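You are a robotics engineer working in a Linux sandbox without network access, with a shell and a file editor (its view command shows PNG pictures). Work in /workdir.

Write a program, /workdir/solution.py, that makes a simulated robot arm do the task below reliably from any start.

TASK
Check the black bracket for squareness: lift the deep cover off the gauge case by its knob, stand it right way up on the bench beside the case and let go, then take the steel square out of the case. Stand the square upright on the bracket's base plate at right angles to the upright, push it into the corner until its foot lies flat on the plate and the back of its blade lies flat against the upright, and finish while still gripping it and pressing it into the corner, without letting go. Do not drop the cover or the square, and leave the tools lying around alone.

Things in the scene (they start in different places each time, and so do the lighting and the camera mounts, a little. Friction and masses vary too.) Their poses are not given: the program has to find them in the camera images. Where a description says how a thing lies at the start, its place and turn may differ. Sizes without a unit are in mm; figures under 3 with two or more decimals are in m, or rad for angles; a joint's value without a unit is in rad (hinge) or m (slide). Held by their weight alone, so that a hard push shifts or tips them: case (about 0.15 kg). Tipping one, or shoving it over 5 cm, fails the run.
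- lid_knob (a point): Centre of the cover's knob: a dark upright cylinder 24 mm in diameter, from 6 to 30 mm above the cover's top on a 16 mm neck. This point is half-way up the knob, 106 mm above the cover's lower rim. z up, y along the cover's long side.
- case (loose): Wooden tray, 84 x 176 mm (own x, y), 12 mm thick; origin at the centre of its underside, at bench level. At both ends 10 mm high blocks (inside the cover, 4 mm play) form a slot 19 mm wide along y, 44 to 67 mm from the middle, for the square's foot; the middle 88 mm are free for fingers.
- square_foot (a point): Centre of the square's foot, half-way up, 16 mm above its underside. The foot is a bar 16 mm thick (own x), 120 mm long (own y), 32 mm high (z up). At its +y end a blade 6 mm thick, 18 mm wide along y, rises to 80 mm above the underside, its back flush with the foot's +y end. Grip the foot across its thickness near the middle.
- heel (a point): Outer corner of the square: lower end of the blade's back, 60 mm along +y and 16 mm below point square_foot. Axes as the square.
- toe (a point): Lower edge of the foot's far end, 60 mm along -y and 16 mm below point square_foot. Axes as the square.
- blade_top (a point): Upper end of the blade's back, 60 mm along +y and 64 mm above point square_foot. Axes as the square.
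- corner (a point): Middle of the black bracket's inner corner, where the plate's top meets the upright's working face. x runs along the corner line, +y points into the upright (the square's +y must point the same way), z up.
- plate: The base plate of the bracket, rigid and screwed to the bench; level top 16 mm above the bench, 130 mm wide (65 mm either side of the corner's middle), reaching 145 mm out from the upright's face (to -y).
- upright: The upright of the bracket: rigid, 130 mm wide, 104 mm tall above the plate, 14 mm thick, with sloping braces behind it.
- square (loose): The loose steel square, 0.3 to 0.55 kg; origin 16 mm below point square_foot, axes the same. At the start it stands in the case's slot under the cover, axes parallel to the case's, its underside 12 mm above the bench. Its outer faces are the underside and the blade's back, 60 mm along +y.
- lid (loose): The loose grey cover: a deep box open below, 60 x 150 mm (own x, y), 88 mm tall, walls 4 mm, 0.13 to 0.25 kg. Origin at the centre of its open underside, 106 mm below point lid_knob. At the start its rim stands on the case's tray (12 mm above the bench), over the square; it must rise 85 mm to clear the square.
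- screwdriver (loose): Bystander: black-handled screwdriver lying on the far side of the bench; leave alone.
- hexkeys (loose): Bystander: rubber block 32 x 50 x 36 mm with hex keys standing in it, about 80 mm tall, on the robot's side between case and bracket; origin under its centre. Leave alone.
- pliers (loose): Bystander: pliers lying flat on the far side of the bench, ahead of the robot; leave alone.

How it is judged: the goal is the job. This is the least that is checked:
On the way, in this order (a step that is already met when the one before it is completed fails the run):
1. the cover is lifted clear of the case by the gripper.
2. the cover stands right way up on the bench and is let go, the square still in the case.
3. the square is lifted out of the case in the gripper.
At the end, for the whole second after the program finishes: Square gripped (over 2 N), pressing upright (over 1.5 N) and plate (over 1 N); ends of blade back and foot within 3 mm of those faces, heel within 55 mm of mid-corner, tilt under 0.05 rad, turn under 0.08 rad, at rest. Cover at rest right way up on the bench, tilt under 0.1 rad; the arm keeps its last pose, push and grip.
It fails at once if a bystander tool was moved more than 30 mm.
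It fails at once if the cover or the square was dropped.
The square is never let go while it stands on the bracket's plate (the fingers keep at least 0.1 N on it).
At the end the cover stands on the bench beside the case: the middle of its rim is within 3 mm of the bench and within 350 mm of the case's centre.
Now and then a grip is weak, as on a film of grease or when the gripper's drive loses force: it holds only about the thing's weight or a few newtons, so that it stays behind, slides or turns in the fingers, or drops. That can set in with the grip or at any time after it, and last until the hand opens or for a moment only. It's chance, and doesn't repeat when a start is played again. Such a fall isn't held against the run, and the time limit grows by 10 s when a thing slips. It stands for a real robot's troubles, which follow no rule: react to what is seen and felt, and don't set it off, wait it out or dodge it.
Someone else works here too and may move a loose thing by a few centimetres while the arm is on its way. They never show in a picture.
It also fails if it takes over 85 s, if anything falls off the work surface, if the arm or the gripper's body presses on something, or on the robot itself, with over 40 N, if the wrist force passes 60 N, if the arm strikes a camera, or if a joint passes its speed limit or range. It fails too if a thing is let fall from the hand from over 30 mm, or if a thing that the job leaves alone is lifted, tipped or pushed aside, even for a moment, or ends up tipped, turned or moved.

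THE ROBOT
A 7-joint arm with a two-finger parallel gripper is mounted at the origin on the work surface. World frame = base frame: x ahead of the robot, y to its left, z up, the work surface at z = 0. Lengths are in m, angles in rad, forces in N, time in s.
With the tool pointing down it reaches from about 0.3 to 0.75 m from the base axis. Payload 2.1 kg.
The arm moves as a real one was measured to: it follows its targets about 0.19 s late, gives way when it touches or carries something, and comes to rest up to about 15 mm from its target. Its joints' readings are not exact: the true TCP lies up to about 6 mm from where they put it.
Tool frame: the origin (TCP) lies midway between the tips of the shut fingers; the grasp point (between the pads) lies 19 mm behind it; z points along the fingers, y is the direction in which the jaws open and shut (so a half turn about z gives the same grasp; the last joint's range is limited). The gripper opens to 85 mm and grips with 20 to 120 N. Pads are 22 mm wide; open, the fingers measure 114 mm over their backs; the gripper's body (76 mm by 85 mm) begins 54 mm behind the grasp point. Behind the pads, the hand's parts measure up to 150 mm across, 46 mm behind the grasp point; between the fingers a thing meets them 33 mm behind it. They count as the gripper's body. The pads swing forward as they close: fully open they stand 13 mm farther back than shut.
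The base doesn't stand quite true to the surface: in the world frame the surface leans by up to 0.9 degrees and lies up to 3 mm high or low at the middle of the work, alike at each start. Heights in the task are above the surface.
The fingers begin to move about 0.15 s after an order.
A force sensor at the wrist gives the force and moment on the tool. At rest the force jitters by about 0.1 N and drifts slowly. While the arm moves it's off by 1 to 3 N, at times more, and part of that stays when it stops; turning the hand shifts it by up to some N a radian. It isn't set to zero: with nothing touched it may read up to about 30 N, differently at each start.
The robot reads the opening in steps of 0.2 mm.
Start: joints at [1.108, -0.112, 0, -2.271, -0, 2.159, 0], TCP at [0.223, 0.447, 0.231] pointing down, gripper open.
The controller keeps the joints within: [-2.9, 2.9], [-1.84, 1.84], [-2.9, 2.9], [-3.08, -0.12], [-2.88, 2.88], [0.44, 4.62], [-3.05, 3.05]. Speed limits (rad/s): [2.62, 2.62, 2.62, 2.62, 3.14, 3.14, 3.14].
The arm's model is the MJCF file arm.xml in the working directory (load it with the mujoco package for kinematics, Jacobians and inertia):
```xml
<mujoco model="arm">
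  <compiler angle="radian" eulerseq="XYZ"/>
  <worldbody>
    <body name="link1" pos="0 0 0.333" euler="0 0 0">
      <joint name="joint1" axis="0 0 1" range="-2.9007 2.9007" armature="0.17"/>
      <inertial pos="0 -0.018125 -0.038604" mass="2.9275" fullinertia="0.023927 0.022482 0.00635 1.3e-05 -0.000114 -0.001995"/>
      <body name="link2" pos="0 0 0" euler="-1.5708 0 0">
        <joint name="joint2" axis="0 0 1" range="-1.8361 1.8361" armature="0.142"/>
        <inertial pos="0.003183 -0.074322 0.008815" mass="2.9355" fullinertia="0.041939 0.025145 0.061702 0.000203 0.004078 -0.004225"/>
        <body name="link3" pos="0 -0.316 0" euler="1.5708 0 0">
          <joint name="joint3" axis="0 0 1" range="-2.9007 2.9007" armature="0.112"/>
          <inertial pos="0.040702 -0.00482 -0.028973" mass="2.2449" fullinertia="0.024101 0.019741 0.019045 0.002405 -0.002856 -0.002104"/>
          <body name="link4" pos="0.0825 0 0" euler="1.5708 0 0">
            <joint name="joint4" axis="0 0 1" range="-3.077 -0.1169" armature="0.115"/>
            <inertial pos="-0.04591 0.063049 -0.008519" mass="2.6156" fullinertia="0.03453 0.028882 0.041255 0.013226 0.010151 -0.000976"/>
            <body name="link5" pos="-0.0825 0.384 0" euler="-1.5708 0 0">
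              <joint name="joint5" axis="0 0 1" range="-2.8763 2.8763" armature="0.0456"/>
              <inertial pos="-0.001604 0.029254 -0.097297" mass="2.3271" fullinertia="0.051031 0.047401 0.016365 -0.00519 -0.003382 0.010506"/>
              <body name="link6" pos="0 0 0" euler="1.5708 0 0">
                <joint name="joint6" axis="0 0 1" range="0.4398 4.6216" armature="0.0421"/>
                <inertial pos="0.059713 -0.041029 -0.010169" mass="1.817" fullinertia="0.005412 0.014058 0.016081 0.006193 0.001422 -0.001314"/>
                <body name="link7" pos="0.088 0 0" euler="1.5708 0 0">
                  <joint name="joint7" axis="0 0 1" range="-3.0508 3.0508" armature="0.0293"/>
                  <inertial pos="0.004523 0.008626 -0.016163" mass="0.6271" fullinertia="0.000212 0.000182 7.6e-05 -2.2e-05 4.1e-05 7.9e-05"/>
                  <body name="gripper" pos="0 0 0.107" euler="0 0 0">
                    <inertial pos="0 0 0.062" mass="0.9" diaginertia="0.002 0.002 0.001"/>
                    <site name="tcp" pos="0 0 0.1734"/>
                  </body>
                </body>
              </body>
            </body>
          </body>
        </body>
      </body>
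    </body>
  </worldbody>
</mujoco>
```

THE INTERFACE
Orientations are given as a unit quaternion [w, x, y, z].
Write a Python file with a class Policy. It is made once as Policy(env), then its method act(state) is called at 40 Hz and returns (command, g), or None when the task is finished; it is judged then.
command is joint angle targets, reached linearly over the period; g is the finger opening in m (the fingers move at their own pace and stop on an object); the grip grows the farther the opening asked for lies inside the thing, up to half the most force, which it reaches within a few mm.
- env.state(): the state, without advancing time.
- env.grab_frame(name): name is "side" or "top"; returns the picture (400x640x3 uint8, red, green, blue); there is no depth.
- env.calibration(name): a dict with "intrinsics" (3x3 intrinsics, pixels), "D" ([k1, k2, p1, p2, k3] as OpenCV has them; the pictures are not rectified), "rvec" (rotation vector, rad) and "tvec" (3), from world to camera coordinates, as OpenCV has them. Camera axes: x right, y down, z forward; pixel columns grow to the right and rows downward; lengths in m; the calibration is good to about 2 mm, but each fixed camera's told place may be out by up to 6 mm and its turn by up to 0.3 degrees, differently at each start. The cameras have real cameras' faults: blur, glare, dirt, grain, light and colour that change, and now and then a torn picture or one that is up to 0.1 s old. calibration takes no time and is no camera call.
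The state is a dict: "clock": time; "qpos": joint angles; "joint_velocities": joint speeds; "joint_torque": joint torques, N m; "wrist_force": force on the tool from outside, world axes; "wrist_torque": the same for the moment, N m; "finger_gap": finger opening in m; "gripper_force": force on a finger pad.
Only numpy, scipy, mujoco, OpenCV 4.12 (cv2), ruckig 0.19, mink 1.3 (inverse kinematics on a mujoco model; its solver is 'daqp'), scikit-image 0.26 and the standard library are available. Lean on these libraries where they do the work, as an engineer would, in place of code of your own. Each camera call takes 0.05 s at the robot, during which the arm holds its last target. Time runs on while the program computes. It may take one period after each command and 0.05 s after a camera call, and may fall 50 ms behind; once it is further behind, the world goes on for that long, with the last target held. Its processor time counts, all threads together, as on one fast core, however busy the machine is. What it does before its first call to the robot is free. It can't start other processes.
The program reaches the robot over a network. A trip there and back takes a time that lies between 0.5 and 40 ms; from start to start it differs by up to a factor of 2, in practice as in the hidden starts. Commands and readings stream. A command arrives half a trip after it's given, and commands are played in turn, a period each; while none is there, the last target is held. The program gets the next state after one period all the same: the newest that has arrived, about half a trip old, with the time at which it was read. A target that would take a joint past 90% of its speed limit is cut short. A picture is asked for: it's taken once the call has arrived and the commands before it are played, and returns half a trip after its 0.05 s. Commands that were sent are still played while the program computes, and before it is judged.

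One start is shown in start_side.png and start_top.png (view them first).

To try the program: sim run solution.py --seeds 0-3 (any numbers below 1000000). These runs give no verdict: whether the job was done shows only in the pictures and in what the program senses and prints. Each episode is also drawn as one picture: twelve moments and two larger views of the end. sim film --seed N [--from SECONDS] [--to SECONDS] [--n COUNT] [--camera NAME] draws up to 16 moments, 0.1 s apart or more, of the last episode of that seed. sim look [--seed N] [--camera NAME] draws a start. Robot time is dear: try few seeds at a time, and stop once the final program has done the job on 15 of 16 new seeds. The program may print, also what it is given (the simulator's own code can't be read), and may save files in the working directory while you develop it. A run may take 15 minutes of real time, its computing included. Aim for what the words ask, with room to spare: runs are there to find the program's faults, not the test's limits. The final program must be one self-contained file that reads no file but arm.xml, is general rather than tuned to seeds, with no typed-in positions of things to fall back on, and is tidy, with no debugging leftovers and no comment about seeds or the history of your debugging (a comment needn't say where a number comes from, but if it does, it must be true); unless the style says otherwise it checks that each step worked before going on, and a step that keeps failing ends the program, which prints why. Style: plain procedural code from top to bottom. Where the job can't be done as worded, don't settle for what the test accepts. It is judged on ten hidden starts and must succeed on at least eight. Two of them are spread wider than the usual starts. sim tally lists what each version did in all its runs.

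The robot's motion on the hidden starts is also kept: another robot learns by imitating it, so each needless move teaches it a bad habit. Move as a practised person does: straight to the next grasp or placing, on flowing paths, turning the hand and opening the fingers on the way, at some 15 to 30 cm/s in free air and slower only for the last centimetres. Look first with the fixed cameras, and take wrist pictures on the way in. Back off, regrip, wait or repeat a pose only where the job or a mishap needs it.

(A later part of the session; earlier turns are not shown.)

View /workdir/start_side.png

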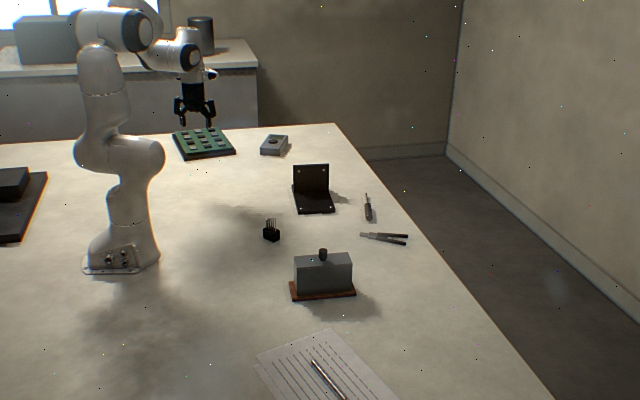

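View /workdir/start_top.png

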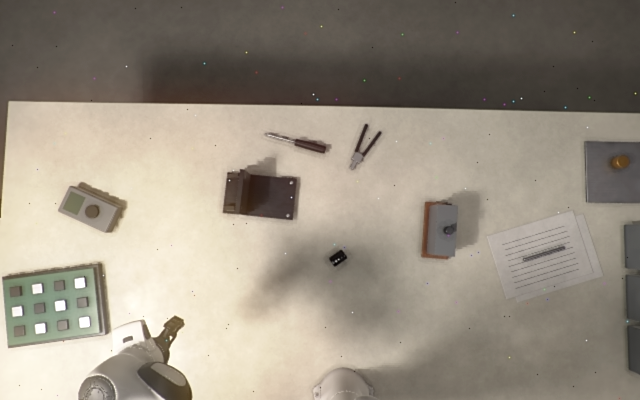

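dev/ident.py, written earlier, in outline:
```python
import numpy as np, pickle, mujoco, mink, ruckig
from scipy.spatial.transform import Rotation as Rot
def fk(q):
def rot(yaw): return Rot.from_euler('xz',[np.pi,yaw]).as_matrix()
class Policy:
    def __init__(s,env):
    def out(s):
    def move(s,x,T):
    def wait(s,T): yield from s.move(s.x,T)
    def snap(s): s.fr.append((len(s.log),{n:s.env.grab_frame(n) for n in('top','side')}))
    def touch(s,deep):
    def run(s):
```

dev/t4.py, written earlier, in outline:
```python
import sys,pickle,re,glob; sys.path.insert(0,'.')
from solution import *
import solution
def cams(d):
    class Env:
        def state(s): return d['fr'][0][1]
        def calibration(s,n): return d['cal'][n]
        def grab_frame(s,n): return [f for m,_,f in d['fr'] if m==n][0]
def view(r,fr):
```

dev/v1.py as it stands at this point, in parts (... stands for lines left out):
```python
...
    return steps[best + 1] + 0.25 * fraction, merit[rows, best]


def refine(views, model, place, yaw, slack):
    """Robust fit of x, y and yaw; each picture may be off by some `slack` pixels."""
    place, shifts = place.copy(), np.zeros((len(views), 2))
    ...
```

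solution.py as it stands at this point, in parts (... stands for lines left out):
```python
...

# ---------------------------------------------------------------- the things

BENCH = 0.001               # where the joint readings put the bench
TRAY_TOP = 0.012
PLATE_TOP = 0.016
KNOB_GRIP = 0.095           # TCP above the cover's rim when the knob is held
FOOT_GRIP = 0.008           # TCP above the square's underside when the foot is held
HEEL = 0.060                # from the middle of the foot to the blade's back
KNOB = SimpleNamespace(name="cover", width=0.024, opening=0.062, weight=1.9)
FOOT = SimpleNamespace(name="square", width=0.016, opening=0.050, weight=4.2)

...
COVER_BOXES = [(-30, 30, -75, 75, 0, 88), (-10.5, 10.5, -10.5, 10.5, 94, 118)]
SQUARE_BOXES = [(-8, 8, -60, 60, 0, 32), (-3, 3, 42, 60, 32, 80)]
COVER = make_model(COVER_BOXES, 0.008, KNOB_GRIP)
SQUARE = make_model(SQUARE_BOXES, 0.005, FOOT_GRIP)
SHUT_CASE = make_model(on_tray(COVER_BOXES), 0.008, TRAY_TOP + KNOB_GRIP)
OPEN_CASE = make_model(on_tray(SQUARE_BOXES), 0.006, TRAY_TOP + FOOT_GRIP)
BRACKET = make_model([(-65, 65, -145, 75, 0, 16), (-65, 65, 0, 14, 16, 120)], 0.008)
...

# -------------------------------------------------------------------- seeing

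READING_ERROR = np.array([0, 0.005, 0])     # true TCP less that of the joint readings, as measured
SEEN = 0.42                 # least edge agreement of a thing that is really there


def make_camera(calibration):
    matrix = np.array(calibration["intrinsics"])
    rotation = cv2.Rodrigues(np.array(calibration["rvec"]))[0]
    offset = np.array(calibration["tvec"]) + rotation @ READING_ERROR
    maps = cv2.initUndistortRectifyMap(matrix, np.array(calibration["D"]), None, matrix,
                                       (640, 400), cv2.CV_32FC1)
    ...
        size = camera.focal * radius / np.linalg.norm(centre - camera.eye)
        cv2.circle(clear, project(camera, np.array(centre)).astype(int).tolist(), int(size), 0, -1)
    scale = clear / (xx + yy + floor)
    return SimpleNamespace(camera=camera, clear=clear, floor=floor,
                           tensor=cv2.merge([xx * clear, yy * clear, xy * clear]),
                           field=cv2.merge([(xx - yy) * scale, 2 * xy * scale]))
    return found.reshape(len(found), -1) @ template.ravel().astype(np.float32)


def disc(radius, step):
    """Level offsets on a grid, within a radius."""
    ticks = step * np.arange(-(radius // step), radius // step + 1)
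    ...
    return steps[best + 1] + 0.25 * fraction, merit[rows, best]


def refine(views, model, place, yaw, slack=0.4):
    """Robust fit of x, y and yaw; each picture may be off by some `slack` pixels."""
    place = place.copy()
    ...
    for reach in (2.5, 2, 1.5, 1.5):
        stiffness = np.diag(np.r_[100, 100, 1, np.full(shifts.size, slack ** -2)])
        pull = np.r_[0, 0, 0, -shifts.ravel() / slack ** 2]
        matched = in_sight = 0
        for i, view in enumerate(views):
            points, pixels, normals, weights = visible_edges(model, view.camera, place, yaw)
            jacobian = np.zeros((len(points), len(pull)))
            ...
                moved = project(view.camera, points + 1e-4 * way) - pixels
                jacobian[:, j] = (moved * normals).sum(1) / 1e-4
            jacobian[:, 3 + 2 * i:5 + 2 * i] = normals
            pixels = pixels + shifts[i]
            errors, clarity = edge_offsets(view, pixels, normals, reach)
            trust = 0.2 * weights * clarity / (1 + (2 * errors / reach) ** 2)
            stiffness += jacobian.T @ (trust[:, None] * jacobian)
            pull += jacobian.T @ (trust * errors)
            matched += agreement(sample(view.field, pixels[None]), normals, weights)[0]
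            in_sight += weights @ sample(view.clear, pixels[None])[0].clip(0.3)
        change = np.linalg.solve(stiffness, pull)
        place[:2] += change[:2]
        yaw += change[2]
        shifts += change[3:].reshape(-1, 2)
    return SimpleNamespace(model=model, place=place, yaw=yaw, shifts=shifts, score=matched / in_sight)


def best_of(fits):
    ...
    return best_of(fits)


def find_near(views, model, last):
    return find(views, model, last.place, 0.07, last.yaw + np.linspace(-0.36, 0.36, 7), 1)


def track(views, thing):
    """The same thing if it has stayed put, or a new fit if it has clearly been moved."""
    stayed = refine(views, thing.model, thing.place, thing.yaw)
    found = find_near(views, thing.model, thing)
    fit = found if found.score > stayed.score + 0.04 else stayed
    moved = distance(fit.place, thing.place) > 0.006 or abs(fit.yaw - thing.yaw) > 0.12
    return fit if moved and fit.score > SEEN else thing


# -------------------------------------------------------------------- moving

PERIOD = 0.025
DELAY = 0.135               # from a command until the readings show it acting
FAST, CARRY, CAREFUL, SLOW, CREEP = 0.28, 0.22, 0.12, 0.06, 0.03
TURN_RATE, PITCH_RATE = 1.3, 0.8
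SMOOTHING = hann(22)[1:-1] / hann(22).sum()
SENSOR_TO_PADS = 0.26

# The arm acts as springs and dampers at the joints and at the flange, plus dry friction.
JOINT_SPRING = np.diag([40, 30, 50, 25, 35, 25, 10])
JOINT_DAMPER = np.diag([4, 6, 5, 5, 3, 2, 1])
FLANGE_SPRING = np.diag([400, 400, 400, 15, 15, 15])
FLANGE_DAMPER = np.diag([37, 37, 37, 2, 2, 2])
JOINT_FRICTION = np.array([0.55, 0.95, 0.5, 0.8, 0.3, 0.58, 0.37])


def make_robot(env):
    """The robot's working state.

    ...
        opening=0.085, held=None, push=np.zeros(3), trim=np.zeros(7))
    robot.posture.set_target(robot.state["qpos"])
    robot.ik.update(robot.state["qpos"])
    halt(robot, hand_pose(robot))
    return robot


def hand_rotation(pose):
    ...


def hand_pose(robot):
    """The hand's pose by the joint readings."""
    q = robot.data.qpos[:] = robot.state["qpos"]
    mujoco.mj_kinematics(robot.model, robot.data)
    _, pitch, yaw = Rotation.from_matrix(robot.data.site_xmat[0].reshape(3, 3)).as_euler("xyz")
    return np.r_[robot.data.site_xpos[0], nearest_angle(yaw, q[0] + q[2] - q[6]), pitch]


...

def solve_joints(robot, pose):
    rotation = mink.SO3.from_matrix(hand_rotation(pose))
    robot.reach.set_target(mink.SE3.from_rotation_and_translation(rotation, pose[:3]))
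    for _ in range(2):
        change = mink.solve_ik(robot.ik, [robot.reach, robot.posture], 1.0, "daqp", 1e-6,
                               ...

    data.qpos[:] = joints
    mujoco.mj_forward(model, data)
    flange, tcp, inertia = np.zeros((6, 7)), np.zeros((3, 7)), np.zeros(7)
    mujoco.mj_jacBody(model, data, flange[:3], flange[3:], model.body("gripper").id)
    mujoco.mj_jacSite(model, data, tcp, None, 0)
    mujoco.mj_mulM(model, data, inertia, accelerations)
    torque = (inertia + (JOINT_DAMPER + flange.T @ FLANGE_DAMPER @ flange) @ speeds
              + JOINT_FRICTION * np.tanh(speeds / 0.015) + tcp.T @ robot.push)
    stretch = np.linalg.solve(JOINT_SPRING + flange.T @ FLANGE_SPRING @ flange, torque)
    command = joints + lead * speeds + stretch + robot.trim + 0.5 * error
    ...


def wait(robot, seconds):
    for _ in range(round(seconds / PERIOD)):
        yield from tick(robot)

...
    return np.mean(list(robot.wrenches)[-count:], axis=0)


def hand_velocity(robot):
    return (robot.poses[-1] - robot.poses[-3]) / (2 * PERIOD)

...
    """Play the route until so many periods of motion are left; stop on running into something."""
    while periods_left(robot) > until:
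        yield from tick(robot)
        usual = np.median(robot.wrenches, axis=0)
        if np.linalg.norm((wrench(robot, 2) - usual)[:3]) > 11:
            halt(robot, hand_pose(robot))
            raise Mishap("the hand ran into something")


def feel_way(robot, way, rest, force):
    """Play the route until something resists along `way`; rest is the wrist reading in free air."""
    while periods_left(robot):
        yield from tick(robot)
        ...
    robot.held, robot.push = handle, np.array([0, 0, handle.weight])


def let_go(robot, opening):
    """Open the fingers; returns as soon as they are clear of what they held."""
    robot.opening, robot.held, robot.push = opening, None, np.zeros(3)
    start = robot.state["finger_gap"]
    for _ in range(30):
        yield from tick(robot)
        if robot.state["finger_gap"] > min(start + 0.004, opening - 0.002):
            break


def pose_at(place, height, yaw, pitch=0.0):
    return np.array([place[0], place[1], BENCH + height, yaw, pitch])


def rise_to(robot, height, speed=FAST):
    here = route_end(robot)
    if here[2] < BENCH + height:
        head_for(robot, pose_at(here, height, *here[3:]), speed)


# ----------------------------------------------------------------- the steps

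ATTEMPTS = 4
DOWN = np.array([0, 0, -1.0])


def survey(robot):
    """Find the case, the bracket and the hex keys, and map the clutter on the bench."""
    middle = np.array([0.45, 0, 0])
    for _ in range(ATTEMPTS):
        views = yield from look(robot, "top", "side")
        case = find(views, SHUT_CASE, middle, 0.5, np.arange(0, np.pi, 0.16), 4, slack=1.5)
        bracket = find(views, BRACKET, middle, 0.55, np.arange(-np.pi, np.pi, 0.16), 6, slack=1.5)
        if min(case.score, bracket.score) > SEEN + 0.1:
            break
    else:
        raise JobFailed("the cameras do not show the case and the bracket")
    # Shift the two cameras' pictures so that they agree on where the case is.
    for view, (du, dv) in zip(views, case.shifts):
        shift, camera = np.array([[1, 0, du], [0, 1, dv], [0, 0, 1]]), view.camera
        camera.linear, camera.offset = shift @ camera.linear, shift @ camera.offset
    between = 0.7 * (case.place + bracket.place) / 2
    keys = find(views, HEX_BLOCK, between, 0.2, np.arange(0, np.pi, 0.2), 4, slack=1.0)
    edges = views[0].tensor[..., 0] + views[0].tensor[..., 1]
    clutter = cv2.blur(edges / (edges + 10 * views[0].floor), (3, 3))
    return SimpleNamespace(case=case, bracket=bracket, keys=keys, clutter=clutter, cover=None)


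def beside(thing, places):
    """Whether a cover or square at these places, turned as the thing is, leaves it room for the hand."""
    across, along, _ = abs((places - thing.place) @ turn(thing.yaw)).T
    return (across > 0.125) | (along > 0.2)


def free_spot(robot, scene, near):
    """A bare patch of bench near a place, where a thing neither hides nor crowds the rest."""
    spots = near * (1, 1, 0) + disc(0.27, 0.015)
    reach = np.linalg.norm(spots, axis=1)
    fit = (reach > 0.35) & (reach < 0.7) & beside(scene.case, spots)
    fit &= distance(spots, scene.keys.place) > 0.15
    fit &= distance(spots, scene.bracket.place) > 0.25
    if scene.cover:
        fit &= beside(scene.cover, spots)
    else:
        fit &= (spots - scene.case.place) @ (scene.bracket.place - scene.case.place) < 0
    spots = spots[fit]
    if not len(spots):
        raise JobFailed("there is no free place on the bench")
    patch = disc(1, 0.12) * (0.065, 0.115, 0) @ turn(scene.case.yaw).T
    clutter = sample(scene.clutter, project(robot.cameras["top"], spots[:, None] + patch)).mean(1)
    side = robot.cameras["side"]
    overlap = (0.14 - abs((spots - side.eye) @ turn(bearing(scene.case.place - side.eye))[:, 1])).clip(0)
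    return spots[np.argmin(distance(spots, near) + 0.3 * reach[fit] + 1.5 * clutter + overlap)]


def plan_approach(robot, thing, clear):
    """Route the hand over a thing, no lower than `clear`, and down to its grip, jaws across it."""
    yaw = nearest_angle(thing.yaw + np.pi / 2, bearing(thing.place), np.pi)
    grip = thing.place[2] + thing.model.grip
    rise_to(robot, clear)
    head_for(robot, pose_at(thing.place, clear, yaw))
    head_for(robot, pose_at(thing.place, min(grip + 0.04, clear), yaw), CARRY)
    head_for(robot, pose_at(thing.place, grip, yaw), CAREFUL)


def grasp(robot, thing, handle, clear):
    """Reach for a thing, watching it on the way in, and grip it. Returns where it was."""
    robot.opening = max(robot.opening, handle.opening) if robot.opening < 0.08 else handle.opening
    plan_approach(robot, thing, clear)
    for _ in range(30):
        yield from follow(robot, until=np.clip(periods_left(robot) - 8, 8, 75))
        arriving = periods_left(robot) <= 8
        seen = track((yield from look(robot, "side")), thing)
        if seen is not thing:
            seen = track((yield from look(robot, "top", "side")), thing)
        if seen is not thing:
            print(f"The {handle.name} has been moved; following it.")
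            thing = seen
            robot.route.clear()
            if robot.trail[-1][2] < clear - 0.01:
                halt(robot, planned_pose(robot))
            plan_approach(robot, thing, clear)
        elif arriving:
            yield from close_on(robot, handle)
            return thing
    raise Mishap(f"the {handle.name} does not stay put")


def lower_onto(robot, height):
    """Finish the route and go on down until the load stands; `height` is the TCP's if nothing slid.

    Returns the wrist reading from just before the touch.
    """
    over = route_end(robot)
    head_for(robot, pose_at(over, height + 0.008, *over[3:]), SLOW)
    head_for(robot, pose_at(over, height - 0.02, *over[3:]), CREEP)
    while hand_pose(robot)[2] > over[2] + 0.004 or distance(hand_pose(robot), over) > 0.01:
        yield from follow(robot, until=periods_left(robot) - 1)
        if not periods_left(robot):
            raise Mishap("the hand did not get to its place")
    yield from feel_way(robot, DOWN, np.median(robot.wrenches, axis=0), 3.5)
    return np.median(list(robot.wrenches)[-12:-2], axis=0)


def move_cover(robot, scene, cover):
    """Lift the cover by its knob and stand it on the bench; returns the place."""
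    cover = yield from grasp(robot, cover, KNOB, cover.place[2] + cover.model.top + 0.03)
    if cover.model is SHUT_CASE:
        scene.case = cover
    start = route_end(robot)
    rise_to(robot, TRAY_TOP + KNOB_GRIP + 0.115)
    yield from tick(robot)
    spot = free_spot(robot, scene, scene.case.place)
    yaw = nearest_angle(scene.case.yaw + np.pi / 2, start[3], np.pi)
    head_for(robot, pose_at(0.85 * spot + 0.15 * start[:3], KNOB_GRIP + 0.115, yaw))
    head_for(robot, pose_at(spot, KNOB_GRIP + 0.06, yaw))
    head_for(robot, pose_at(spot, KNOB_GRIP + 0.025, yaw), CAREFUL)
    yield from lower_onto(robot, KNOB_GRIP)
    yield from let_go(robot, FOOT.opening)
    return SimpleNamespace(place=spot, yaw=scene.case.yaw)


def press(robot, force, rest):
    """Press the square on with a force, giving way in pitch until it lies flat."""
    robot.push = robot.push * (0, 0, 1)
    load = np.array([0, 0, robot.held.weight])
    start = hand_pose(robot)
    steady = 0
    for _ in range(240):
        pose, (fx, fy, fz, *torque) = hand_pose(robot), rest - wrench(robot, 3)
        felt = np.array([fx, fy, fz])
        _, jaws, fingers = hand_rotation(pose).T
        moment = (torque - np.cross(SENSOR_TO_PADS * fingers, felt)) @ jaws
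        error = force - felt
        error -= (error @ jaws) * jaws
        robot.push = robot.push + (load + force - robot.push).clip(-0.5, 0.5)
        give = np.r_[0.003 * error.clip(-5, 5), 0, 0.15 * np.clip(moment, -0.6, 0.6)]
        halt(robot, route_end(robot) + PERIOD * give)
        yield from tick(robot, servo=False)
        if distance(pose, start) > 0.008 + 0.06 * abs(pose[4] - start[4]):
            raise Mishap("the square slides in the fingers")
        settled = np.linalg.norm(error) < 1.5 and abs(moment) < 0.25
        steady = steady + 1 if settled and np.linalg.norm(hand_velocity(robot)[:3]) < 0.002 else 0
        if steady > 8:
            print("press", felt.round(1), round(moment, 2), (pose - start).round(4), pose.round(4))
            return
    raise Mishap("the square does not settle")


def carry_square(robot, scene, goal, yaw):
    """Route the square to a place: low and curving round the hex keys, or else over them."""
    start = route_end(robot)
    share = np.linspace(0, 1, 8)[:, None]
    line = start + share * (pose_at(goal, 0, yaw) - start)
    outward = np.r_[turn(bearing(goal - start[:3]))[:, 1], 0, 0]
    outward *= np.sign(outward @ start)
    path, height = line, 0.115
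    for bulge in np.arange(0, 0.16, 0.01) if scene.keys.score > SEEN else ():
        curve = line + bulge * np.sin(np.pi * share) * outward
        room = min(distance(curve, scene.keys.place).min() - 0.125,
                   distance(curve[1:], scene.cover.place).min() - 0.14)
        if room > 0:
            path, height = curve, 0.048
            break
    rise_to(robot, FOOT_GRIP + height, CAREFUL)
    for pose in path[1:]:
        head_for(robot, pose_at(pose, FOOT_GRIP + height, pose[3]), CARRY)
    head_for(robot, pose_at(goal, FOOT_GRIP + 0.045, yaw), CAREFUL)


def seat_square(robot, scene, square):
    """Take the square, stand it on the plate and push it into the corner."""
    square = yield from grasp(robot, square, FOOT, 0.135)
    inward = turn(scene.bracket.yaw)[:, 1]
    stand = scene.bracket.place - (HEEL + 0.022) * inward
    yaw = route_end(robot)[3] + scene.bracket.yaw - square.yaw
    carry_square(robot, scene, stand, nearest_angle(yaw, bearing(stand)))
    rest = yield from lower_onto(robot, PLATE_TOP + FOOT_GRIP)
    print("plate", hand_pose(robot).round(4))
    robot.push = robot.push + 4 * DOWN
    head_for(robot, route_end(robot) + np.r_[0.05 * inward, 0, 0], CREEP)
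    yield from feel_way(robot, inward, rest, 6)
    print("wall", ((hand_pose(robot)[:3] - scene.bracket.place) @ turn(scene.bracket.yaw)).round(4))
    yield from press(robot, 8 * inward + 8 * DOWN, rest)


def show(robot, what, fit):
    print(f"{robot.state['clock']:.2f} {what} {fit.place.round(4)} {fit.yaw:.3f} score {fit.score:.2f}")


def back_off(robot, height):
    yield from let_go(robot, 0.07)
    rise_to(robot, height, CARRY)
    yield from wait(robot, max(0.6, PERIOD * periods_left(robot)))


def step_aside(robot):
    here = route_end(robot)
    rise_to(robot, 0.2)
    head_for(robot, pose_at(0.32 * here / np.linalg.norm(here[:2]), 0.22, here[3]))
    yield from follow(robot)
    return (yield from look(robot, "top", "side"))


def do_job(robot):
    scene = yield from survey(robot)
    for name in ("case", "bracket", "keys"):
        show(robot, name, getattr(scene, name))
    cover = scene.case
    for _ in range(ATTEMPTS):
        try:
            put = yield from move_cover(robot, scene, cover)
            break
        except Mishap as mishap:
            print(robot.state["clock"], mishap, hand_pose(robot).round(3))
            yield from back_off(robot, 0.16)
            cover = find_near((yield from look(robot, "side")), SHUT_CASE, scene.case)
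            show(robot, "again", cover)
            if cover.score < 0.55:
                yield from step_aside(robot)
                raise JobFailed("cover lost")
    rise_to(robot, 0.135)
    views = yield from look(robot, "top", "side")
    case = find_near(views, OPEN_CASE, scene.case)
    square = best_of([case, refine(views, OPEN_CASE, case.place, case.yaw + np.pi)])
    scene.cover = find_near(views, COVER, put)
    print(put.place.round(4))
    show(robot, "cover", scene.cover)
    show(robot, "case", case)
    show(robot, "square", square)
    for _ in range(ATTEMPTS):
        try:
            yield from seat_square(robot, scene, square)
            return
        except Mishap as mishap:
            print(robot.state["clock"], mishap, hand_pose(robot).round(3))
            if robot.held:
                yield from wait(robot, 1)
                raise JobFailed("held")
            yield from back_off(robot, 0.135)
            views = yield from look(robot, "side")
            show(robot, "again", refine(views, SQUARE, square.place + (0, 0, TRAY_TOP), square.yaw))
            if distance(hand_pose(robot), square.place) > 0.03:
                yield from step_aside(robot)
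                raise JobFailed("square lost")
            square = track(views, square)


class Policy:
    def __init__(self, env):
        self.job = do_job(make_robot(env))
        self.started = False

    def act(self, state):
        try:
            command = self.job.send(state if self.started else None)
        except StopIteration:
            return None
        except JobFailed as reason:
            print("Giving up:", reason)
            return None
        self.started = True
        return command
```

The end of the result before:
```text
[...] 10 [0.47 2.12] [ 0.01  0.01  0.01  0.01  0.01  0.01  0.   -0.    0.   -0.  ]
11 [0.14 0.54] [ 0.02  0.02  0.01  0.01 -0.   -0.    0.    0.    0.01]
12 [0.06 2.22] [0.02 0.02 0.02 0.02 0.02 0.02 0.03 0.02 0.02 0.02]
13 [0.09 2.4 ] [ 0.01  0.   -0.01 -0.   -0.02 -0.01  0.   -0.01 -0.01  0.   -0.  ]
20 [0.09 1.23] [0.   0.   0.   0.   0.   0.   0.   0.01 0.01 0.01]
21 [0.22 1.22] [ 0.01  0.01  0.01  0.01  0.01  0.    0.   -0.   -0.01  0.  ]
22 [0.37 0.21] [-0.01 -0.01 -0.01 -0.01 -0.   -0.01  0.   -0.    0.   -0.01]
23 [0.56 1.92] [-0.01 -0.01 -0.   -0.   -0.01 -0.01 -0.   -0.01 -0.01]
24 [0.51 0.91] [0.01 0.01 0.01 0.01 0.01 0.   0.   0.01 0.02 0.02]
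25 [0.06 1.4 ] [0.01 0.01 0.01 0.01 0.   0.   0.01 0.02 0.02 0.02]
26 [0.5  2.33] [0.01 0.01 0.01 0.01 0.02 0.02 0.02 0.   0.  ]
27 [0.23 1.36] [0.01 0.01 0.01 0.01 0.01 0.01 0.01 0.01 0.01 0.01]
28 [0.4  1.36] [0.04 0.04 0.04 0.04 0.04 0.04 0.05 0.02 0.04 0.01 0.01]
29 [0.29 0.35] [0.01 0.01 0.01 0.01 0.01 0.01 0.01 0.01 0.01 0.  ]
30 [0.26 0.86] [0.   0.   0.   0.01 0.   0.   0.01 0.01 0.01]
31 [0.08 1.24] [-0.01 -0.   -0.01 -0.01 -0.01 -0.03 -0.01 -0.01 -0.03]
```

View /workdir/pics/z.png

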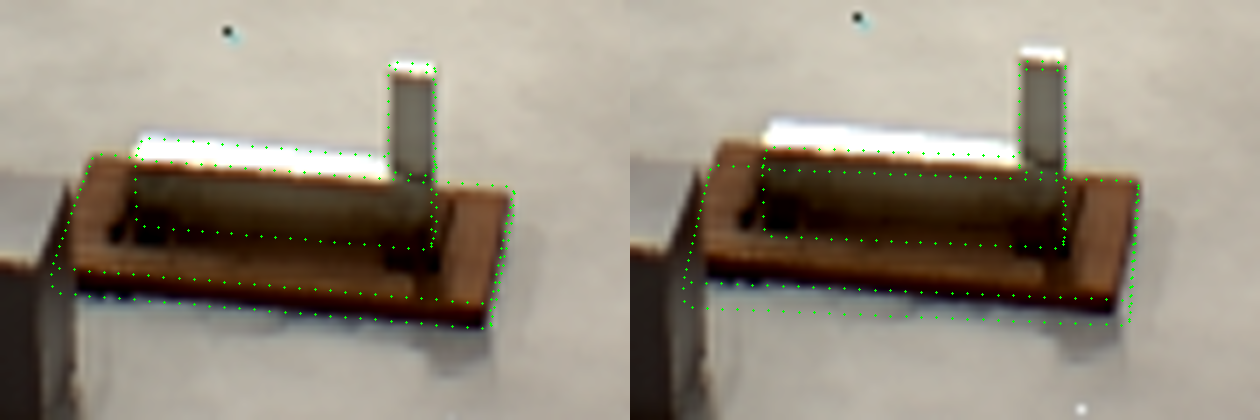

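```bash
cd /workdir; cat > dev/a5.py <<'E'
import sys,pickle; sys.path.insert(0,'dev')
from ident import *
np.set_printoptions(precision=3,suppress=True,linewidth=200)
for s in [*range(8,14),*range(20,32)]:
    L=pickle.load(open(f'data/r{s}.pkl','rb'))['log']; A=lambda k:np.array([l[k] for l in L])
    F=A('wrist_force'); P=[fk(q) for q in A('qpos')]; p=np.array([a for a,b in P]); t=A('clock'); v=np.gradient(p,t,axis=0); sp=np.linalg.norm(v,axis=1)
    dev=np.array([np.linalg.norm(F[i-1:i+1].mean(0)-np.median(F[max(0,i-19):i+1],0)) if i>1 else 0 for i in range(len(F))])
    e=Rot.from_matrix(P[-1][1]).as_euler('xyz'); 
    i=np.where((p[:,2]<.042)&(v[:,2]<-.02))[0][-1]; r=np.median(F[i-16:i],0); m=(np.arange(len(F))>i+10)&(sp>.02)
    f=F[m].mean(0)-r
    print(s,'bump',dev[sp>.05].max().round(1),'roll',round((e[0]%(2*np.pi))-np.pi,3),'pitch',round(e[1],3),'slide',f,'mu',round(np.linalg.norm(f[:2])/f[2],2))
E
python dev/a5.py
```

```text
8 bump 4.5 roll 0.012 pitch -0.004 slide [-0.029 -0.499  4.435] mu 0.11
9 bump 4.8 roll 0.011 pitch -0.006 slide [ 0.699 -0.881  3.714] mu 0.3
10 bump 4.7 roll 0.012 pitch -0.027 slide [-0.363 -0.994  3.95 ] mu 0.27
11 bump 5.0 roll 0.006 pitch 0.003 slide [-0.073 -0.58   3.631] mu 0.16
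12 bump 4.3 roll 0.002 pitch -0.009 slide [-0.68  -1.157  3.551] mu 0.38
13 bump 5.0 roll 0.007 pitch 0.005 slide [-0.159 -0.648  3.908] mu 0.17
20 bump 5.2 roll 0.014 pitch -0.033 slide [ 0.095 -0.724  4.137] mu 0.18
21 bump 5.4 roll -0.0 pitch -0.049 slide [ 0.142 -1.701  3.691] mu 0.46
22 bump 4.6 roll 0.012 pitch -0.006 slide [ 0.341 -0.342  4.086] mu 0.12
23 bump 4.2 roll 0.007 pitch -0.002 slide [-0.228 -0.692  3.553] mu 0.2
24 bump 4.6 roll 0.006 pitch 0.003 slide [ 0.344 -1.146  3.627] mu 0.33
25 bump 4.5 roll 0.009 pitch -0.001 slide [ 0.417 -0.417  4.073] mu 0.14
26 bump 4.1 roll 0.014 pitch -0.044 slide [-0.146 -0.856  3.699] mu 0.23
27 bump 4.9 roll 0.009 pitch -0.005 slide [-0.338 -0.685  3.613] mu 0.21
28 bump 4.7 roll 0.013 pitch -0.004 slide [-0.222 -1.617  2.706] mu 0.6
29 bump 6.1 roll 0.008 pitch -0.003 slide [ 0.084 -1.436  3.74 ] mu 0.38
30 bump 4.8 roll 0.012 pitch -0.005 slide [ 0.681 -1.177  4.037] mu 0.34
31 bump 4.2 roll -0.002 pitch -0.025 slide [ 0.174 -1.004  4.584] mu 0.22
```

```bash
cd /workdir; cat > dev/t6.py <<'E'
from t4 import *
out=[];ims=[]
for s in [*range(8,14),*range(20,32)]:
    d=pickle.load(open(f'data/r{s}.pkl','rb')); r,sc=cams(d)
    i=[k for k,f in enumerate(d['fr']) if f[0]=='top'][1]; row=[]
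    for k in (i-1,i+1,-1):
        n,st,f=d['fr'][k]; r.state=st; p=hand_pose(r); cam=r.cameras['side']
        right=turn(bearing(p[:3]-cam.eye))@[0,-1,0]; w=np.arange(-.055,.0551,.0005)
        P=p[:3]+w[None,:,None]*right+np.linspace(.122,.136,6)[:,None,None]*[0,0,1]
        prof=np.sqrt(sample(f.astype(np.float32),project(cam,P)).mean((0,2))); g=np.gradient(np.convolve(prof,np.ones(5)/5,'same'))
        L=w[10:60][g[10:60].argmin()]; R=w[-60:-10][g[-60:-10].argmax()]
        row.append(500*(L+R) if abs(R-L-.075)<.004 else np.nan)
    out.append(row); print(s,np.array(row))
print(np.nanmean(out,0),np.nanstd(out,0))
E
OPENBLAS_NUM_THREADS=1 python dev/t6.py
```

```text
8 [ 0.75 -2.     nan]
9 [  nan -4.75   nan]
10 [nan nan -5.]
11 [-3.5  nan  nan]
12 [ nan -7.5 -8.5]
13 [  nan -2.25 -2.75]
20 [0.5   nan 1.75]
21 [-0.5  -1.75 -1.75]
22 [-5.25   nan -2.75]
23 [  nan -7.5  -7.25]
24 [  nan   nan -4.75]
25 [-4.5    nan -3.25]
26 [nan nan nan]
27 [-0.25 -1.5  -1.5 ]
28 [-2.   -2.   -2.75]
29 [-0.75 -2.25   nan]
30 [  nan -3.25 -4.  ]
31 [-2.75   nan   nan]
[-1.82 -3.47 -3.54] [2.   2.2  2.57]
```

```bash
cd /workdir; cp solution.py dev/v2.py; python - <<'E'
s=open('solution.py').read()
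def rep(a,b,n=1):
    global s
    assert s.count(a)==n,(a,s.count(a)); s=s.replace(a,b)
rep('''BENCH = 0.001               # where the joint readings put the bench
''','')
rep('''opening=0.062, weight=1.9''','''opening=0.068, weight=1.9''')
rep('''SQUARE = make_model(SQUARE_BOXES, 0.005, FOOT_GRIP)
''','''SQUARE = make_model(SQUARE_BOXES, 0.005, 0.014)     # gripped high: the tray may be close by
BLADE = make_model(SQUARE_BOXES[1:], 0.003)
''')
rep('''READING_ERROR = np.array([0, 0.005, 0])     # true TCP less that of the joint readings, as measured
''','')
rep(''' + rotation @ READING_ERROR''','')
rep('''camera=camera, clear=clear''','''camera=camera, tone=tone, clear=clear''')
rep('''def disc(radius, step):''','''def match(views, model, place, yaw, shifts=((0, 0), (0, 0))):
    """Mean edge agreement of a model at a pose; edges behind the arm count for little."""
    matched = in_sight = 0
    for view, shift in zip(views, shifts):
        _, pixels, normals, weights = visible_edges(model, view.camera, place, yaw)
        pixels = pixels[None] + shift
        matched += agreement(sample(view.field, pixels), normals, weights)[0]
        in_sight += weights @ sample(view.clear, pixels)[0].clip(0.3)
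    return matched / in_sight


def disc(radius, step):''')
rep('''        matched = in_sight = 0
        for i, view''','''        for i, view''')
rep('''            pixels = pixels + shifts[i]
            errors, clarity = edge_offsets(view, pixels, normals, reach)''','''            errors, clarity = edge_offsets(view, pixels + shifts[i], normals, reach)''')
rep('''            matched += agreement(sample(view.field, pixels[None]), normals, weights)[0]
            in_sight += weights @ sample(view.clear, pixels[None])[0].clip(0.3)
''','')
rep('''    return SimpleNamespace(model=model, place=place, yaw=yaw, shifts=shifts, score=matched / in_sight)''','''    return SimpleNamespace(model=model, place=place, yaw=yaw, shifts=shifts,
                           score=match(views, model, place, yaw, shifts))''')
rep('''def refine(views, model, place, yaw, slack=0.4):''','''def refine(views, model, place, yaw, slack):''')
a=s.index('def find_near'); b=s.index('# -------------------------------------------------------------------- moving')
s=s[:a]+'''def find_near(views, model, last):
    """The model's best fit within a few centimetres of where a thing last was."""
    return find(views, model, last.place, 0.07, last.yaw + np.linspace(-0.36, 0.36, 7), 2)


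def track(views, thing):
    """The same thing if it has stayed put, or a new fit if it has clearly been moved."""
    fit = find_near(views, thing.model, thing)
    moved = distance(fit.place, thing.place) > 0.008 or abs(fit.yaw - thing.yaw) > 0.12
    stayed = match(views, thing.model, thing.place, thing.yaw)
    return fit if moved and fit.score > max(SEEN, stayed + 0.08) else thing


def blade_yaw(views, place, yaw):
    """Of a square's two possible yaws, the one with the blade at its +y end.

    The blade shows by its edges and, from above, by a top as bright as the foot's.
    """
    top = views[0]
    strips = np.linspace([(0, 0.047, 0.08), (0, -0.03, 0.032)], [(0, 0.055, 0.08), (0, 0.03, 0.032)], 5)

    def evidence(angle):
        pixels = project(top.camera, strips @ turn(angle).T + place)
        blade, foot = np.log(sample(top.tone, pixels).mean(0))
        unlike = np.linalg.norm(blade - foot) * sample(top.clear, pixels).min()
        return sum(match([view], BLADE, place, angle) for view in views) - 0.8 * unlike

    return max((yaw, yaw + np.pi), key=evidence)


'''+s[b:]
rep('''SENSOR_TO_PADS = 0.26
''','''SENSOR = 0.28               # the wrist moment is given about a point this far behind the TCP
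PUSH_POINT = 0.04           # pushes act this far behind the TCP, which drives the heel home
READING_ERROR = np.array([-0.0045, 0.003, -0.001])  # of the TCP, measured: outward, leftward, up
''')
rep('''    """The hand's pose by the joint readings."""''','''    """The pose that the hand really has."""''')
rep('''    return np.r_[robot.data.site_xpos[0], nearest_angle(yaw, q[0] + q[2] - q[6]), pitch]''','''    read = robot.data.site_xpos[0]
    place = read + turn(bearing(read)) @ READING_ERROR
    return np.r_[place, nearest_angle(yaw, q[0] + q[2] - q[6]), pitch]''')
rep('''    robot.reach.set_target(mink.SE3.from_rotation_and_translation(rotation, pose[:3]))''','''    read = pose[:3] - turn(bearing(pose)) @ READING_ERROR
    robot.reach.set_target(mink.SE3.from_rotation_and_translation(rotation, read))''')
rep('''    flange, tcp, inertia = np.zeros((6, 7)), np.zeros((3, 7)), np.zeros(7)
    mujoco.mj_jacBody(model, data, flange[:3], flange[3:], model.body("gripper").id)
    mujoco.mj_jacSite(model, data, tcp, None, 0)
''','''    hand = model.body("gripper").id
    flange, pusher, inertia = np.zeros((6, 7)), np.zeros((3, 7)), np.zeros(7)
    mujoco.mj_jacBody(model, data, flange[:3], flange[3:], hand)
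    mujoco.mj_jac(model, data, pusher, None, data.site_xpos[0] - PUSH_POINT * data.site_xmat[0, 2::3], hand)
''')
rep("tcp.T @ robot.push","pusher.T @ robot.push")
rep('''    """Play the route until something resists along `way`; rest is the wrist reading in free air."""''','''    """Play the route; True if something stops the hand along `way`. rest is the free wrist reading."""''')
rep('''            halt(robot, hand_pose(robot))
            return
    raise Mishap("the hand met nothing where a surface should be")''','''            halt(robot, hand_pose(robot))
            return True
    return False''')
a=s.index('def let_go'); b=s.index('class Policy')
s=s[:a]+'''def let_go(robot, opening):
    """Open the fingers; returns as soon as they are off what they held."""
    robot.opening, robot.held, robot.push = opening, None, np.zeros(3)
    wide_enough = min(robot.state["finger_gap"] + 0.004, opening - 0.002)
    for _ in range(40):
        yield from tick(robot)
        if robot.state["finger_gap"] > wide_enough:
            return
    raise JobFailed("the fingers do not open")


def pose_at(place, height, yaw, pitch=0.0):
    return np.array([place[0], place[1], height, yaw, pitch])


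def rise_to(robot, height, speed=FAST):
    here = route_end(robot)
    if here[2] < height:
        head_for(robot, pose_at(here, height, *here[3:]), speed)


# ----------------------------------------------------------------- the steps

ATTEMPTS = 4
OVERHEAD = 0.135            # clears everything that stands on the bench
DOWN = np.array([0, 0, -1.0])


def survey(robot):
    """Find the case, the bracket and the hex keys, and map the clutter on the bench."""
    ahead = np.array([0.45, 0, 0])
    for _ in range(ATTEMPTS):
        views = yield from look(robot, "top", "side")
        case = find(views, SHUT_CASE, ahead, 0.5, np.arange(0, np.pi, 0.16), 5, slack=1.5)
        bracket = find(views, BRACKET, ahead, 0.58, np.arange(-np.pi, np.pi, 0.16), 7, slack=1.5)
        if min(case.score, bracket.score) > WELL_SEEN:
            break
    else:
        raise JobFailed("the cameras do not show the case and the bracket")
    # Shift the two cameras' pictures so that they agree on where the case is.
    for view, (du, dv) in zip(views, case.shifts):
        shift, camera = np.array([[1, 0, du], [0, 1, dv], [0, 0, 1]]), view.camera
        camera.linear, camera.offset = shift @ camera.linear, shift @ camera.offset
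    near_side = 0.7 * (case.place + bracket.place) / 2
    keys = find(views, HEX_BLOCK, near_side, 0.2, np.arange(0, np.pi, 0.2), 4, slack=1.0)
    edges = views[0].tensor[..., 0] + views[0].tensor[..., 1]
    clutter = cv2.blur(edges / (edges + 10 * views[0].floor), (3, 3))
    return SimpleNamespace(case=case, bracket=bracket, keys=keys, clutter=clutter,
                           cover=None, square=None)


def beside(thing, places):
    """Whether a cover or square at these places leaves the hand room at the thing."""
    across, along, _ = abs((places - thing.place) @ turn(thing.yaw)).T
    return (across > 0.125) | (along > 0.2)


def free_spot(robot, scene, near):
    """A bare patch of bench near a place, where a thing neither hides nor crowds the rest."""
    case = scene.case
    spots = near * (1, 1, 0) + disc(0.3, 0.015)
    reach = np.linalg.norm(spots, axis=1)
    fit = (reach > 0.35) & (reach < 0.7) & beside(case, spots)
    fit &= (distance(spots, scene.keys.place) > 0.15) & (distance(spots, scene.bracket.place) > 0.25)
    if scene.cover:
        fit &= beside(scene.cover, spots)
    else:
        fit &= (spots - case.place) @ (scene.bracket.place - case.place) < 0
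    if not fit.any():
        raise JobFailed("there is no free place on the bench")
    spots, reach = spots[fit], reach[fit]
    patch = disc(1, 0.12) * (0.065, 0.115, 0) @ turn(case.yaw).T
    clutter = sample(scene.clutter, project(robot.cameras["top"], spots[:, None] + patch)).mean(1)
    sideways = turn(bearing(case.place - robot.cameras["side"].eye))[:, 1]
    hiding = (0.14 - abs((spots - case.place) @ sideways)).clip(0)
    return spots[np.argmin(distance(spots, near) + 0.3 * reach + 1.5 * clutter + hiding)]


def jaws_across(yaw, place):
    """The hand's yaw for gripping across a thing of this yaw, with the wrist least turned."""
    return nearest_angle(yaw + np.pi / 2, bearing(place), np.pi)


def plan_approach(robot, thing, clear):
    """Route the hand over a thing, no lower than `clear`, and down to its grip."""
    yaw, grip = jaws_across(thing.yaw, thing.place), thing.place[2] + thing.model.grip
    rise_to(robot, clear)
    head_for(robot, pose_at(thing.place, clear, yaw))
    head_for(robot, pose_at(thing.place, min(grip + 0.04, clear), yaw), CARRY)
    head_for(robot, pose_at(thing.place, grip, yaw), CAREFUL)


def grasp(robot, thing, handle):
    """Reach for a thing, watching it on the way in, and grip it. Returns where it was."""
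    clear = max(OVERHEAD, thing.place[2] + thing.model.top + 0.03)
    robot.opening = handle.opening
    plan_approach(robot, thing, clear)
    for _ in range(40):
        yield from follow(robot, until=np.clip(periods_left(robot) - 8, 8, 70))
        arriving = periods_left(robot) <= 8
        seen = track((yield from look(robot, "side")), thing)
        if seen is not thing:
            robot.route.clear()
            if robot.trail[-1][2] < clear - 0.005:
                halt(robot, planned_pose(robot))
            print(f"The {handle.name} seems to have been moved; looking again.")
            thing = track((yield from look(robot, "top", "side")), thing)
            plan_approach(robot, thing, clear)
        elif arriving:
            yield from close_on(robot, handle)
            return thing
    raise Mishap(f"the {handle.name} does not stay put")


def lower_onto(robot, height):
    """Finish the route and go on down until the load stands, with the TCP at about this height.

    Returns the wrist reading from just before the touch.
    """
    over = route_end(robot)
    head_for(robot, pose_at(over, height + 0.008, *over[3:]), SLOW)
    head_for(robot, pose_at(over, height - 0.025, *over[3:]), CREEP)
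    while periods_left(robot) and np.linalg.norm((hand_pose(robot) - over)[:3]) > 0.008:
        yield from follow(robot, until=periods_left(robot) - 1)
    if not (yield from feel_way(robot, DOWN, usual_wrench(robot), 3.5)):
        raise Mishap(f"the {robot.held.name} met nothing to stand on")
    return usual_wrench(robot)


def press(robot, force, rest):
    """Press the square on with a force, giving way in pitch until it lies flat.

    Returns False if it slides in the fingers or does not come to rest.
    """
    push = force - robot.held.weight * DOWN
    start = hand_pose(robot)
    halt(robot, start)
    steady = 0
    for _ in range(260):
        pose = hand_pose(robot)
        pivoted = abs(pose[4] - start[4])
        if np.linalg.norm((pose - start)[:3]) > 0.005 + 0.1 * pivoted or abs(pose[4]) > 0.4:
            break
        felt, torque = np.split(rest - wrench(robot, 3), 2)
        _, jaws, fingers = hand_rotation(pose).T
        moment = (torque - np.cross((SENSOR - PUSH_POINT) * fingers, felt)) @ jaws
        error = force - felt
        error -= (error @ jaws) * jaws
        still = np.linalg.norm(hand_velocity(robot)[:3]) < 0.002
        steady = steady + 1 if still and np.linalg.norm(error) < 1.2 and abs(moment) < 0.18 else 0
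        if steady > 8:
            return True
        robot.push = robot.push + (push - robot.push).clip(-0.5, 0.5)
        give = np.r_[0.003 * error.clip(-5, 5), 0, 0.15 * np.clip(moment, -0.6, 0.6)]
        halt(robot, route_end(robot) + PERIOD * give)
        yield from tick(robot, servo=False)
    robot.push = -robot.held.weight * DOWN
    halt(robot, hand_pose(robot))
    return False


def set_cover_down(robot, scene):
    """Lift the gripped cover clear of the square, stand it beside the case and let go."""
    start = route_end(robot)
    high = max(TRAY_TOP + KNOB_GRIP + 0.115, start[2] + 0.02)
    spot = free_spot(robot, scene, scene.case.place)
    yaw = nearest_angle(scene.case.yaw + np.pi / 2, start[3], np.pi)
    rise_to(robot, high)
    head_for(robot, pose_at(0.85 * spot + 0.15 * start[:3], high - 0.012, yaw))
    head_for(robot, pose_at(spot, KNOB_GRIP + 0.06, yaw))
    head_for(robot, pose_at(spot, KNOB_GRIP + 0.025, yaw), CAREFUL)
    yield from lower_onto(robot, KNOB_GRIP)
    yield from let_go(robot, FOOT.opening)
    return SimpleNamespace(place=spot, yaw=scene.case.yaw)


def plan_carry(robot, scene, goal, yaw):
    """Route the square to over a place: low and curving round the hex keys, or else above them."""
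    start = route_end(robot)
    share = np.linspace(0, 1, 9)[:, None]
    line = start + share * (pose_at(goal, 0, yaw, start[4]) - start)
    outward = np.r_[turn(bearing(goal - start[:3]))[:, 1], 0, 0]
    outward *= np.sign(outward @ start)
    path, height = line, OVERHEAD
    for bulge in np.arange(0, 0.16, 0.01) if scene.keys.score > SEEN else ():
        curve = line + bulge * np.sin(np.pi * share) * outward
        if (distance(curve, scene.keys.place).min() > 0.125
                and distance(curve[1:], scene.cover.place).min() > 0.14):
            path, height = curve, 0.055
            break
    rise_to(robot, FOOT_GRIP + height, CAREFUL)
    for pose in path[1:]:
        head_for(robot, pose_at(pose, FOOT_GRIP + height, *pose[3:]), CARRY)
    head_for(robot, pose_at(goal, FOOT_GRIP + 0.045, yaw, start[4]), CAREFUL)


def seat_square(robot, scene):
    """Stand the gripped square on the plate, slide it up to the upright and press it home."""
    bracket = scene.bracket
    inward = turn(bracket.yaw)[:, 1]
    stand = bracket.place - (HEEL + 0.02) * inward
    yaw = route_end(robot)[3] + bracket.yaw - scene.square.yaw
    plan_carry(robot, scene, stand, nearest_angle(yaw, bearing(stand)))
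    rest = yield from lower_onto(robot, PLATE_TOP + FOOT_GRIP)
    robot.push = robot.push + 4 * DOWN
    head_for(robot, route_end(robot) + np.r_[0.034 * inward, 0, 0], CREEP)
    yield from feel_way(robot, inward, rest, 5)
    if not (yield from press(robot, 8 * inward + 8 * DOWN, rest)):
        print("The square gives in the fingers; pressing more lightly.")
        if not (yield from press(robot, 4 * inward + 4.5 * DOWN, rest)):
            raise Mishap("the square does not stay in the corner")
    along, out, _ = (hand_pose(robot)[:3] - bracket.place) @ turn(bracket.yaw)
    if abs(along) > 0.03 or not -HEEL - 0.025 < out < -0.038:
        raise Mishap("the square has stopped somewhere else than in the corner")


# ------------------------------------------------------------ after a mishap

def back_off(robot, handle, height):
    """Open the hand, draw it back along the fingers and up, and let things settle."""
    yield from let_go(robot, handle.opening)
    here = route_end(robot)
    if here[2] < height - 0.04:
        head_for(robot, here - np.r_[0.04 * hand_rotation(here)[:, 2], 0, 0], CARRY)
    rise_to(robot, height, CARRY)
    yield from wait(robot, 0.5)
    yield from follow(robot, until=8)


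def search_around(robot, model):
    """Draw the hand out of the cameras' way and find a thing that stands near where it was."""
    here = route_end(robot)
    rise_to(robot, 0.2)
    head_for(robot, pose_at(0.32 * here / np.linalg.norm(here[:2]), 0.24, bearing(here)))
    yield from follow(robot)
    for _ in range(2):
        views = yield from look(robot, "top", "side")
        fit = best_of(find(views, model, np.r_[here[:2], height], 0.15, np.arange(-np.pi, np.pi, 0.16), 3)
                      for height in (0, TRAY_TOP))
        if fit.score > SEEN:
            return fit, views
    return None, views


def find_cover_again(robot, scene):
    yield from back_off(robot, KNOB, 0.16)
    case = find_near((yield from look(robot, "top", "side")), SHUT_CASE, scene.case)
    if case.score > WELL_SEEN:
        return case
    cover, views = yield from search_around(robot, COVER)
    case = find_near(views, SHUT_CASE, scene.case)
    if case.score > WELL_SEEN:
        return case
    if cover is None:
        raise JobFailed("the cover is not standing anywhere in sight; it may have tipped over")
    return cover


def find_square_again(robot, scene):
    last = scene.square
    yield from back_off(robot, FOOT, OVERHEAD)
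    if distance(route_end(robot), last.place) < 0.05:
        views = yield from look(robot, "top", "side")
        square = find_near(views, last.model, last)
        underside = square.place + (0, 0, TRAY_TOP if last.model is OPEN_CASE else 0)
        if match(views, SQUARE, underside, square.yaw, square.shifts) > SEEN:
            return square
    square, views = yield from search_around(robot, SQUARE)
    if square is None:
        raise JobFailed("the square is not standing anywhere in sight; it may have tipped over")
    square.yaw = blade_yaw(views, square.place, square.yaw)
    return square


def stand_square_on_bench(robot, scene):
    """Put the square down for a fresh grip, since it must not be let go on the plate."""
    here = route_end(robot)
    robot.push = -FOOT.weight * DOWN
    head_for(robot, here + np.r_[-0.02 * turn(scene.bracket.yaw)[:2, 1], 0.015, 0, 0], SLOW)
    spot = free_spot(robot, scene, here[:3])
    plan_carry(robot, scene, spot, jaws_across(scene.case.yaw, spot))
    rest = yield from lower_onto(robot, FOOT_GRIP)
    yield from press(robot, 8 * DOWN, rest)


# ------------------------------------------------------------------- the job

def uncover(robot, scene):
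    """Get the cover to stand beside the case, and find the square in the open case."""
    cover = scene.case
    for attempt in range(ATTEMPTS):
        try:
            if not robot.held:
                if attempt:
                    cover = yield from find_cover_again(robot, scene)
                if not beside(scene.case, cover.place) or cover.model is SHUT_CASE:
                    cover = yield from grasp(robot, cover, KNOB)
                if cover.model is SHUT_CASE:
                    scene.case = cover
            if robot.held:
                cover = yield from set_cover_down(robot, scene)
            rise_to(robot, OVERHEAD)
            views = yield from look(robot, "top", "side")
            cover, case = find_near(views, COVER, cover), find_near(views, OPEN_CASE, scene.case)
            if cover.score < SEEN - 0.1 or case.score < SEEN:
                raise Mishap("the cover is not to be seen standing beside the open case")
            case.yaw = blade_yaw(views, case.place + (0, 0, TRAY_TOP), case.yaw)
            scene.cover, scene.case, scene.square = cover, case, case
            return
        except Mishap as mishap:
            print(f"Mishap at {robot.state['clock']:.1f} s: {mishap}.")
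    raise JobFailed("the cover could not be stood beside the case")


def check_bracket(robot, scene):
    """Get the square pressed into the bracket's corner."""
    for attempt in range(ATTEMPTS):
        try:
            if robot.held:
                yield from stand_square_on_bench(robot, scene)
            if attempt:
                scene.square = yield from find_square_again(robot, scene)
            scene.square = yield from grasp(robot, scene.square, FOOT)
            yield from seat_square(robot, scene)
            return
        except Mishap as mishap:
            print(f"Mishap at {robot.state['clock']:.1f} s: {mishap}.")
    raise JobFailed("the square could not be pressed into the corner")


def do_job(robot):
    scene = yield from survey(robot)
    yield from uncover(robot, scene)
    yield from check_bracket(robot, scene)
    print("The square is pressed into the corner.")


'''+s[b:]
rep('''def hand_velocity(robot):''','''def usual_wrench(robot):
    """The wrist reading over the last half second, whatever brief touch it holds."""
    return np.median(robot.wrenches, axis=0)


def hand_velocity(robot):''')
rep('''        usual = np.median(robot.wrenches, axis=0)
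        if np.linalg.norm((wrench(robot, 2) - usual)[:3]) > 11:''','''        if np.linalg.norm((wrench(robot, 2) - usual_wrench(robot))[:3]) > 11:''')
rep('''SEEN = 0.42                 # least edge agreement of a thing that is really there
''','''SEEN = 0.42                 # least edge agreement of a thing that is really there
WELL_SEEN = 0.52            # the same for a large thing in plain view
''')
rep("    for _ in range(round(seconds / PERIOD)):","    for _ in range(round(seconds / PERIOD)):")
open('solution.py','w').write(s)
E
cat > dev/t7.py <<'E'
from t4 import *
import time
rng=np.random.default_rng(0); E=[]; T=[]
for s in [*range(8,14),*range(20,32)]:
    d=pickle.load(open(f'data/r{s}.pkl','rb')); r,sc=cams(d)
    i=[k for k,f in enumerate(d['fr']) if f[0]=='top'][1]
    V=[view(r,f) for f in d['fr'][i:]]; S=[v for v,f in zip(V,d['fr'][i:]) if f[0]=='side']; W=[view(r,f) for f in d['fr'][2:i]]
    c=find_near(V[:2],OPEN_CASE,sc.case); p=c.place+(0,0,.012); y=blade_yaw(V[:2],p,c.yaw)
    c.yaw=y; shut_on_open=find_near(V[:2],SHUT_CASE,sc.case).score, find_near(V[1:2],SHUT_CASE,sc.case).score
    t=time.process_time(); fp=sum(track([v],c) is not c for v in S)+sum(track([v],sc.case) is not sc.case for v in W); T.append((time.process_time()-t)/len(S+W))
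    row=[]
    for th,vs in((sc.case,W),(c,S)):
        for k in range(8):
            a=rng.uniform(0,7); m=rng.uniform(.018,.05); q=SimpleNamespace(model=th.model,place=th.place+m*np.array([np.cos(a),np.sin(a),0]),yaw=th.yaw+rng.uniform(-.25,.25)*(k%2))
            f=track([vs[rng.integers(len(vs))]],q); row.append(-1 if f is q else 1000*distance(f.place,th.place))
    print(s,round(y,2),'top only',round(blade_yaw(V[:1],p,y+np.pi)%6.283,2),'fp',fp,'shut on open',np.array(shut_on_open),np.array(row).round().astype(int))
print(np.mean(T))
E
OPENBLAS_NUM_THREADS=1 python dev/t7.py
```

```text
8 4.61 top only 4.61 fp 0 shut on open [0.44 0.35] [0 1 1 1 1 1 1 1 1 0 0 1 0 1 1 1]
9 5.04 top only 5.04 fp 0 shut on open [0.4  0.29] [1 1 1 1 1 1 1 1 1 0 1 0 1 1 1 1]
10 4.98 top only 4.98 fp 0 shut on open [0.43 0.33] [1 1 1 1 1 1 1 1 1 1 1 1 0 1 1 1]
11 4.42 top only 4.42 fp 0 shut on open [0.36 0.35] [1 2 0 2 3 0 2 1 1 0 1 2 1 1 2 2]
12 4.4 top only 4.4 fp 0 shut on open [0.38 0.32] [0 0 0 1 1 1 1 0 2 2 2 1 2 2 2 1]
13 4.31 top only 4.31 fp 0 shut on open [0.44 0.37] [ 0  0  0  0  0  0  0  0 14  1  2  2 16  1 12  1]
20 5.11 top only 5.11 fp 0 shut on open [0.43 0.3 ] [0 1 0 1 1 0 1 0 1 2 2 2 1 2 5 3]
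21 4.4 top only 4.4 fp 0 shut on open [0.41 0.3 ] [0 1 0 0 0 0 1 2 2 2 2 2 2 2 2 2]
22 4.98 top only 4.98 fp 0 shut on open [0.46 0.33] [1 1 1 1 1 1 1 1 1 2 1 1 1 1 1 1]
23 4.49 top only 4.49 fp 0 shut on open [0.39 0.29] [0 0 0 0 0 0 0 0 1 1 0 0 0 0 1 0]
24 4.38 top only 4.38 fp 0 shut on open [0.47 0.43] [ 1  1  1  1  1  1  1  1  3  3  2  2  2 12  4  2]
25 4.94 top only 4.94 fp 0 shut on open [0.38 0.34] [1 1 1 1 0 1 1 1 1 1 0 1 1 0 0 1]
26 4.44 top only 4.45 fp 0 shut on open [0.44 0.31] [1 0 0 5 1 2 1 2 2 2 2 2 2 1 2 2]
27 4.47 top only 4.47 fp 0 shut on open [0.38 0.33] [5 6 8 6 7 3 6 6 2 2 2 2 2 2 2 2]
28 5.07 top only 5.07 fp 0 shut on open [0.36 0.28] [2 5 4 0 5 5 2 2 2 0 1 1 1 1 1 1]
29 4.62 top only 4.62 fp 0 shut on open [0.41 0.25] [0 0 1 0 1 1 0 0 1 1 0 1 1 1 1 1]
30 4.41 top only 4.41 fp 0 shut on open [0.42 0.27] [5 4 4 3 2 4 0 4 2 2 1 1 1 1 1 1]
31 4.45 top only 4.45 fp 0 shut on open [0.32 0.23] [1 1 1 1 1 1 1 1 1 1 1 1 1 2 1 1]
0.021707606232228765
```

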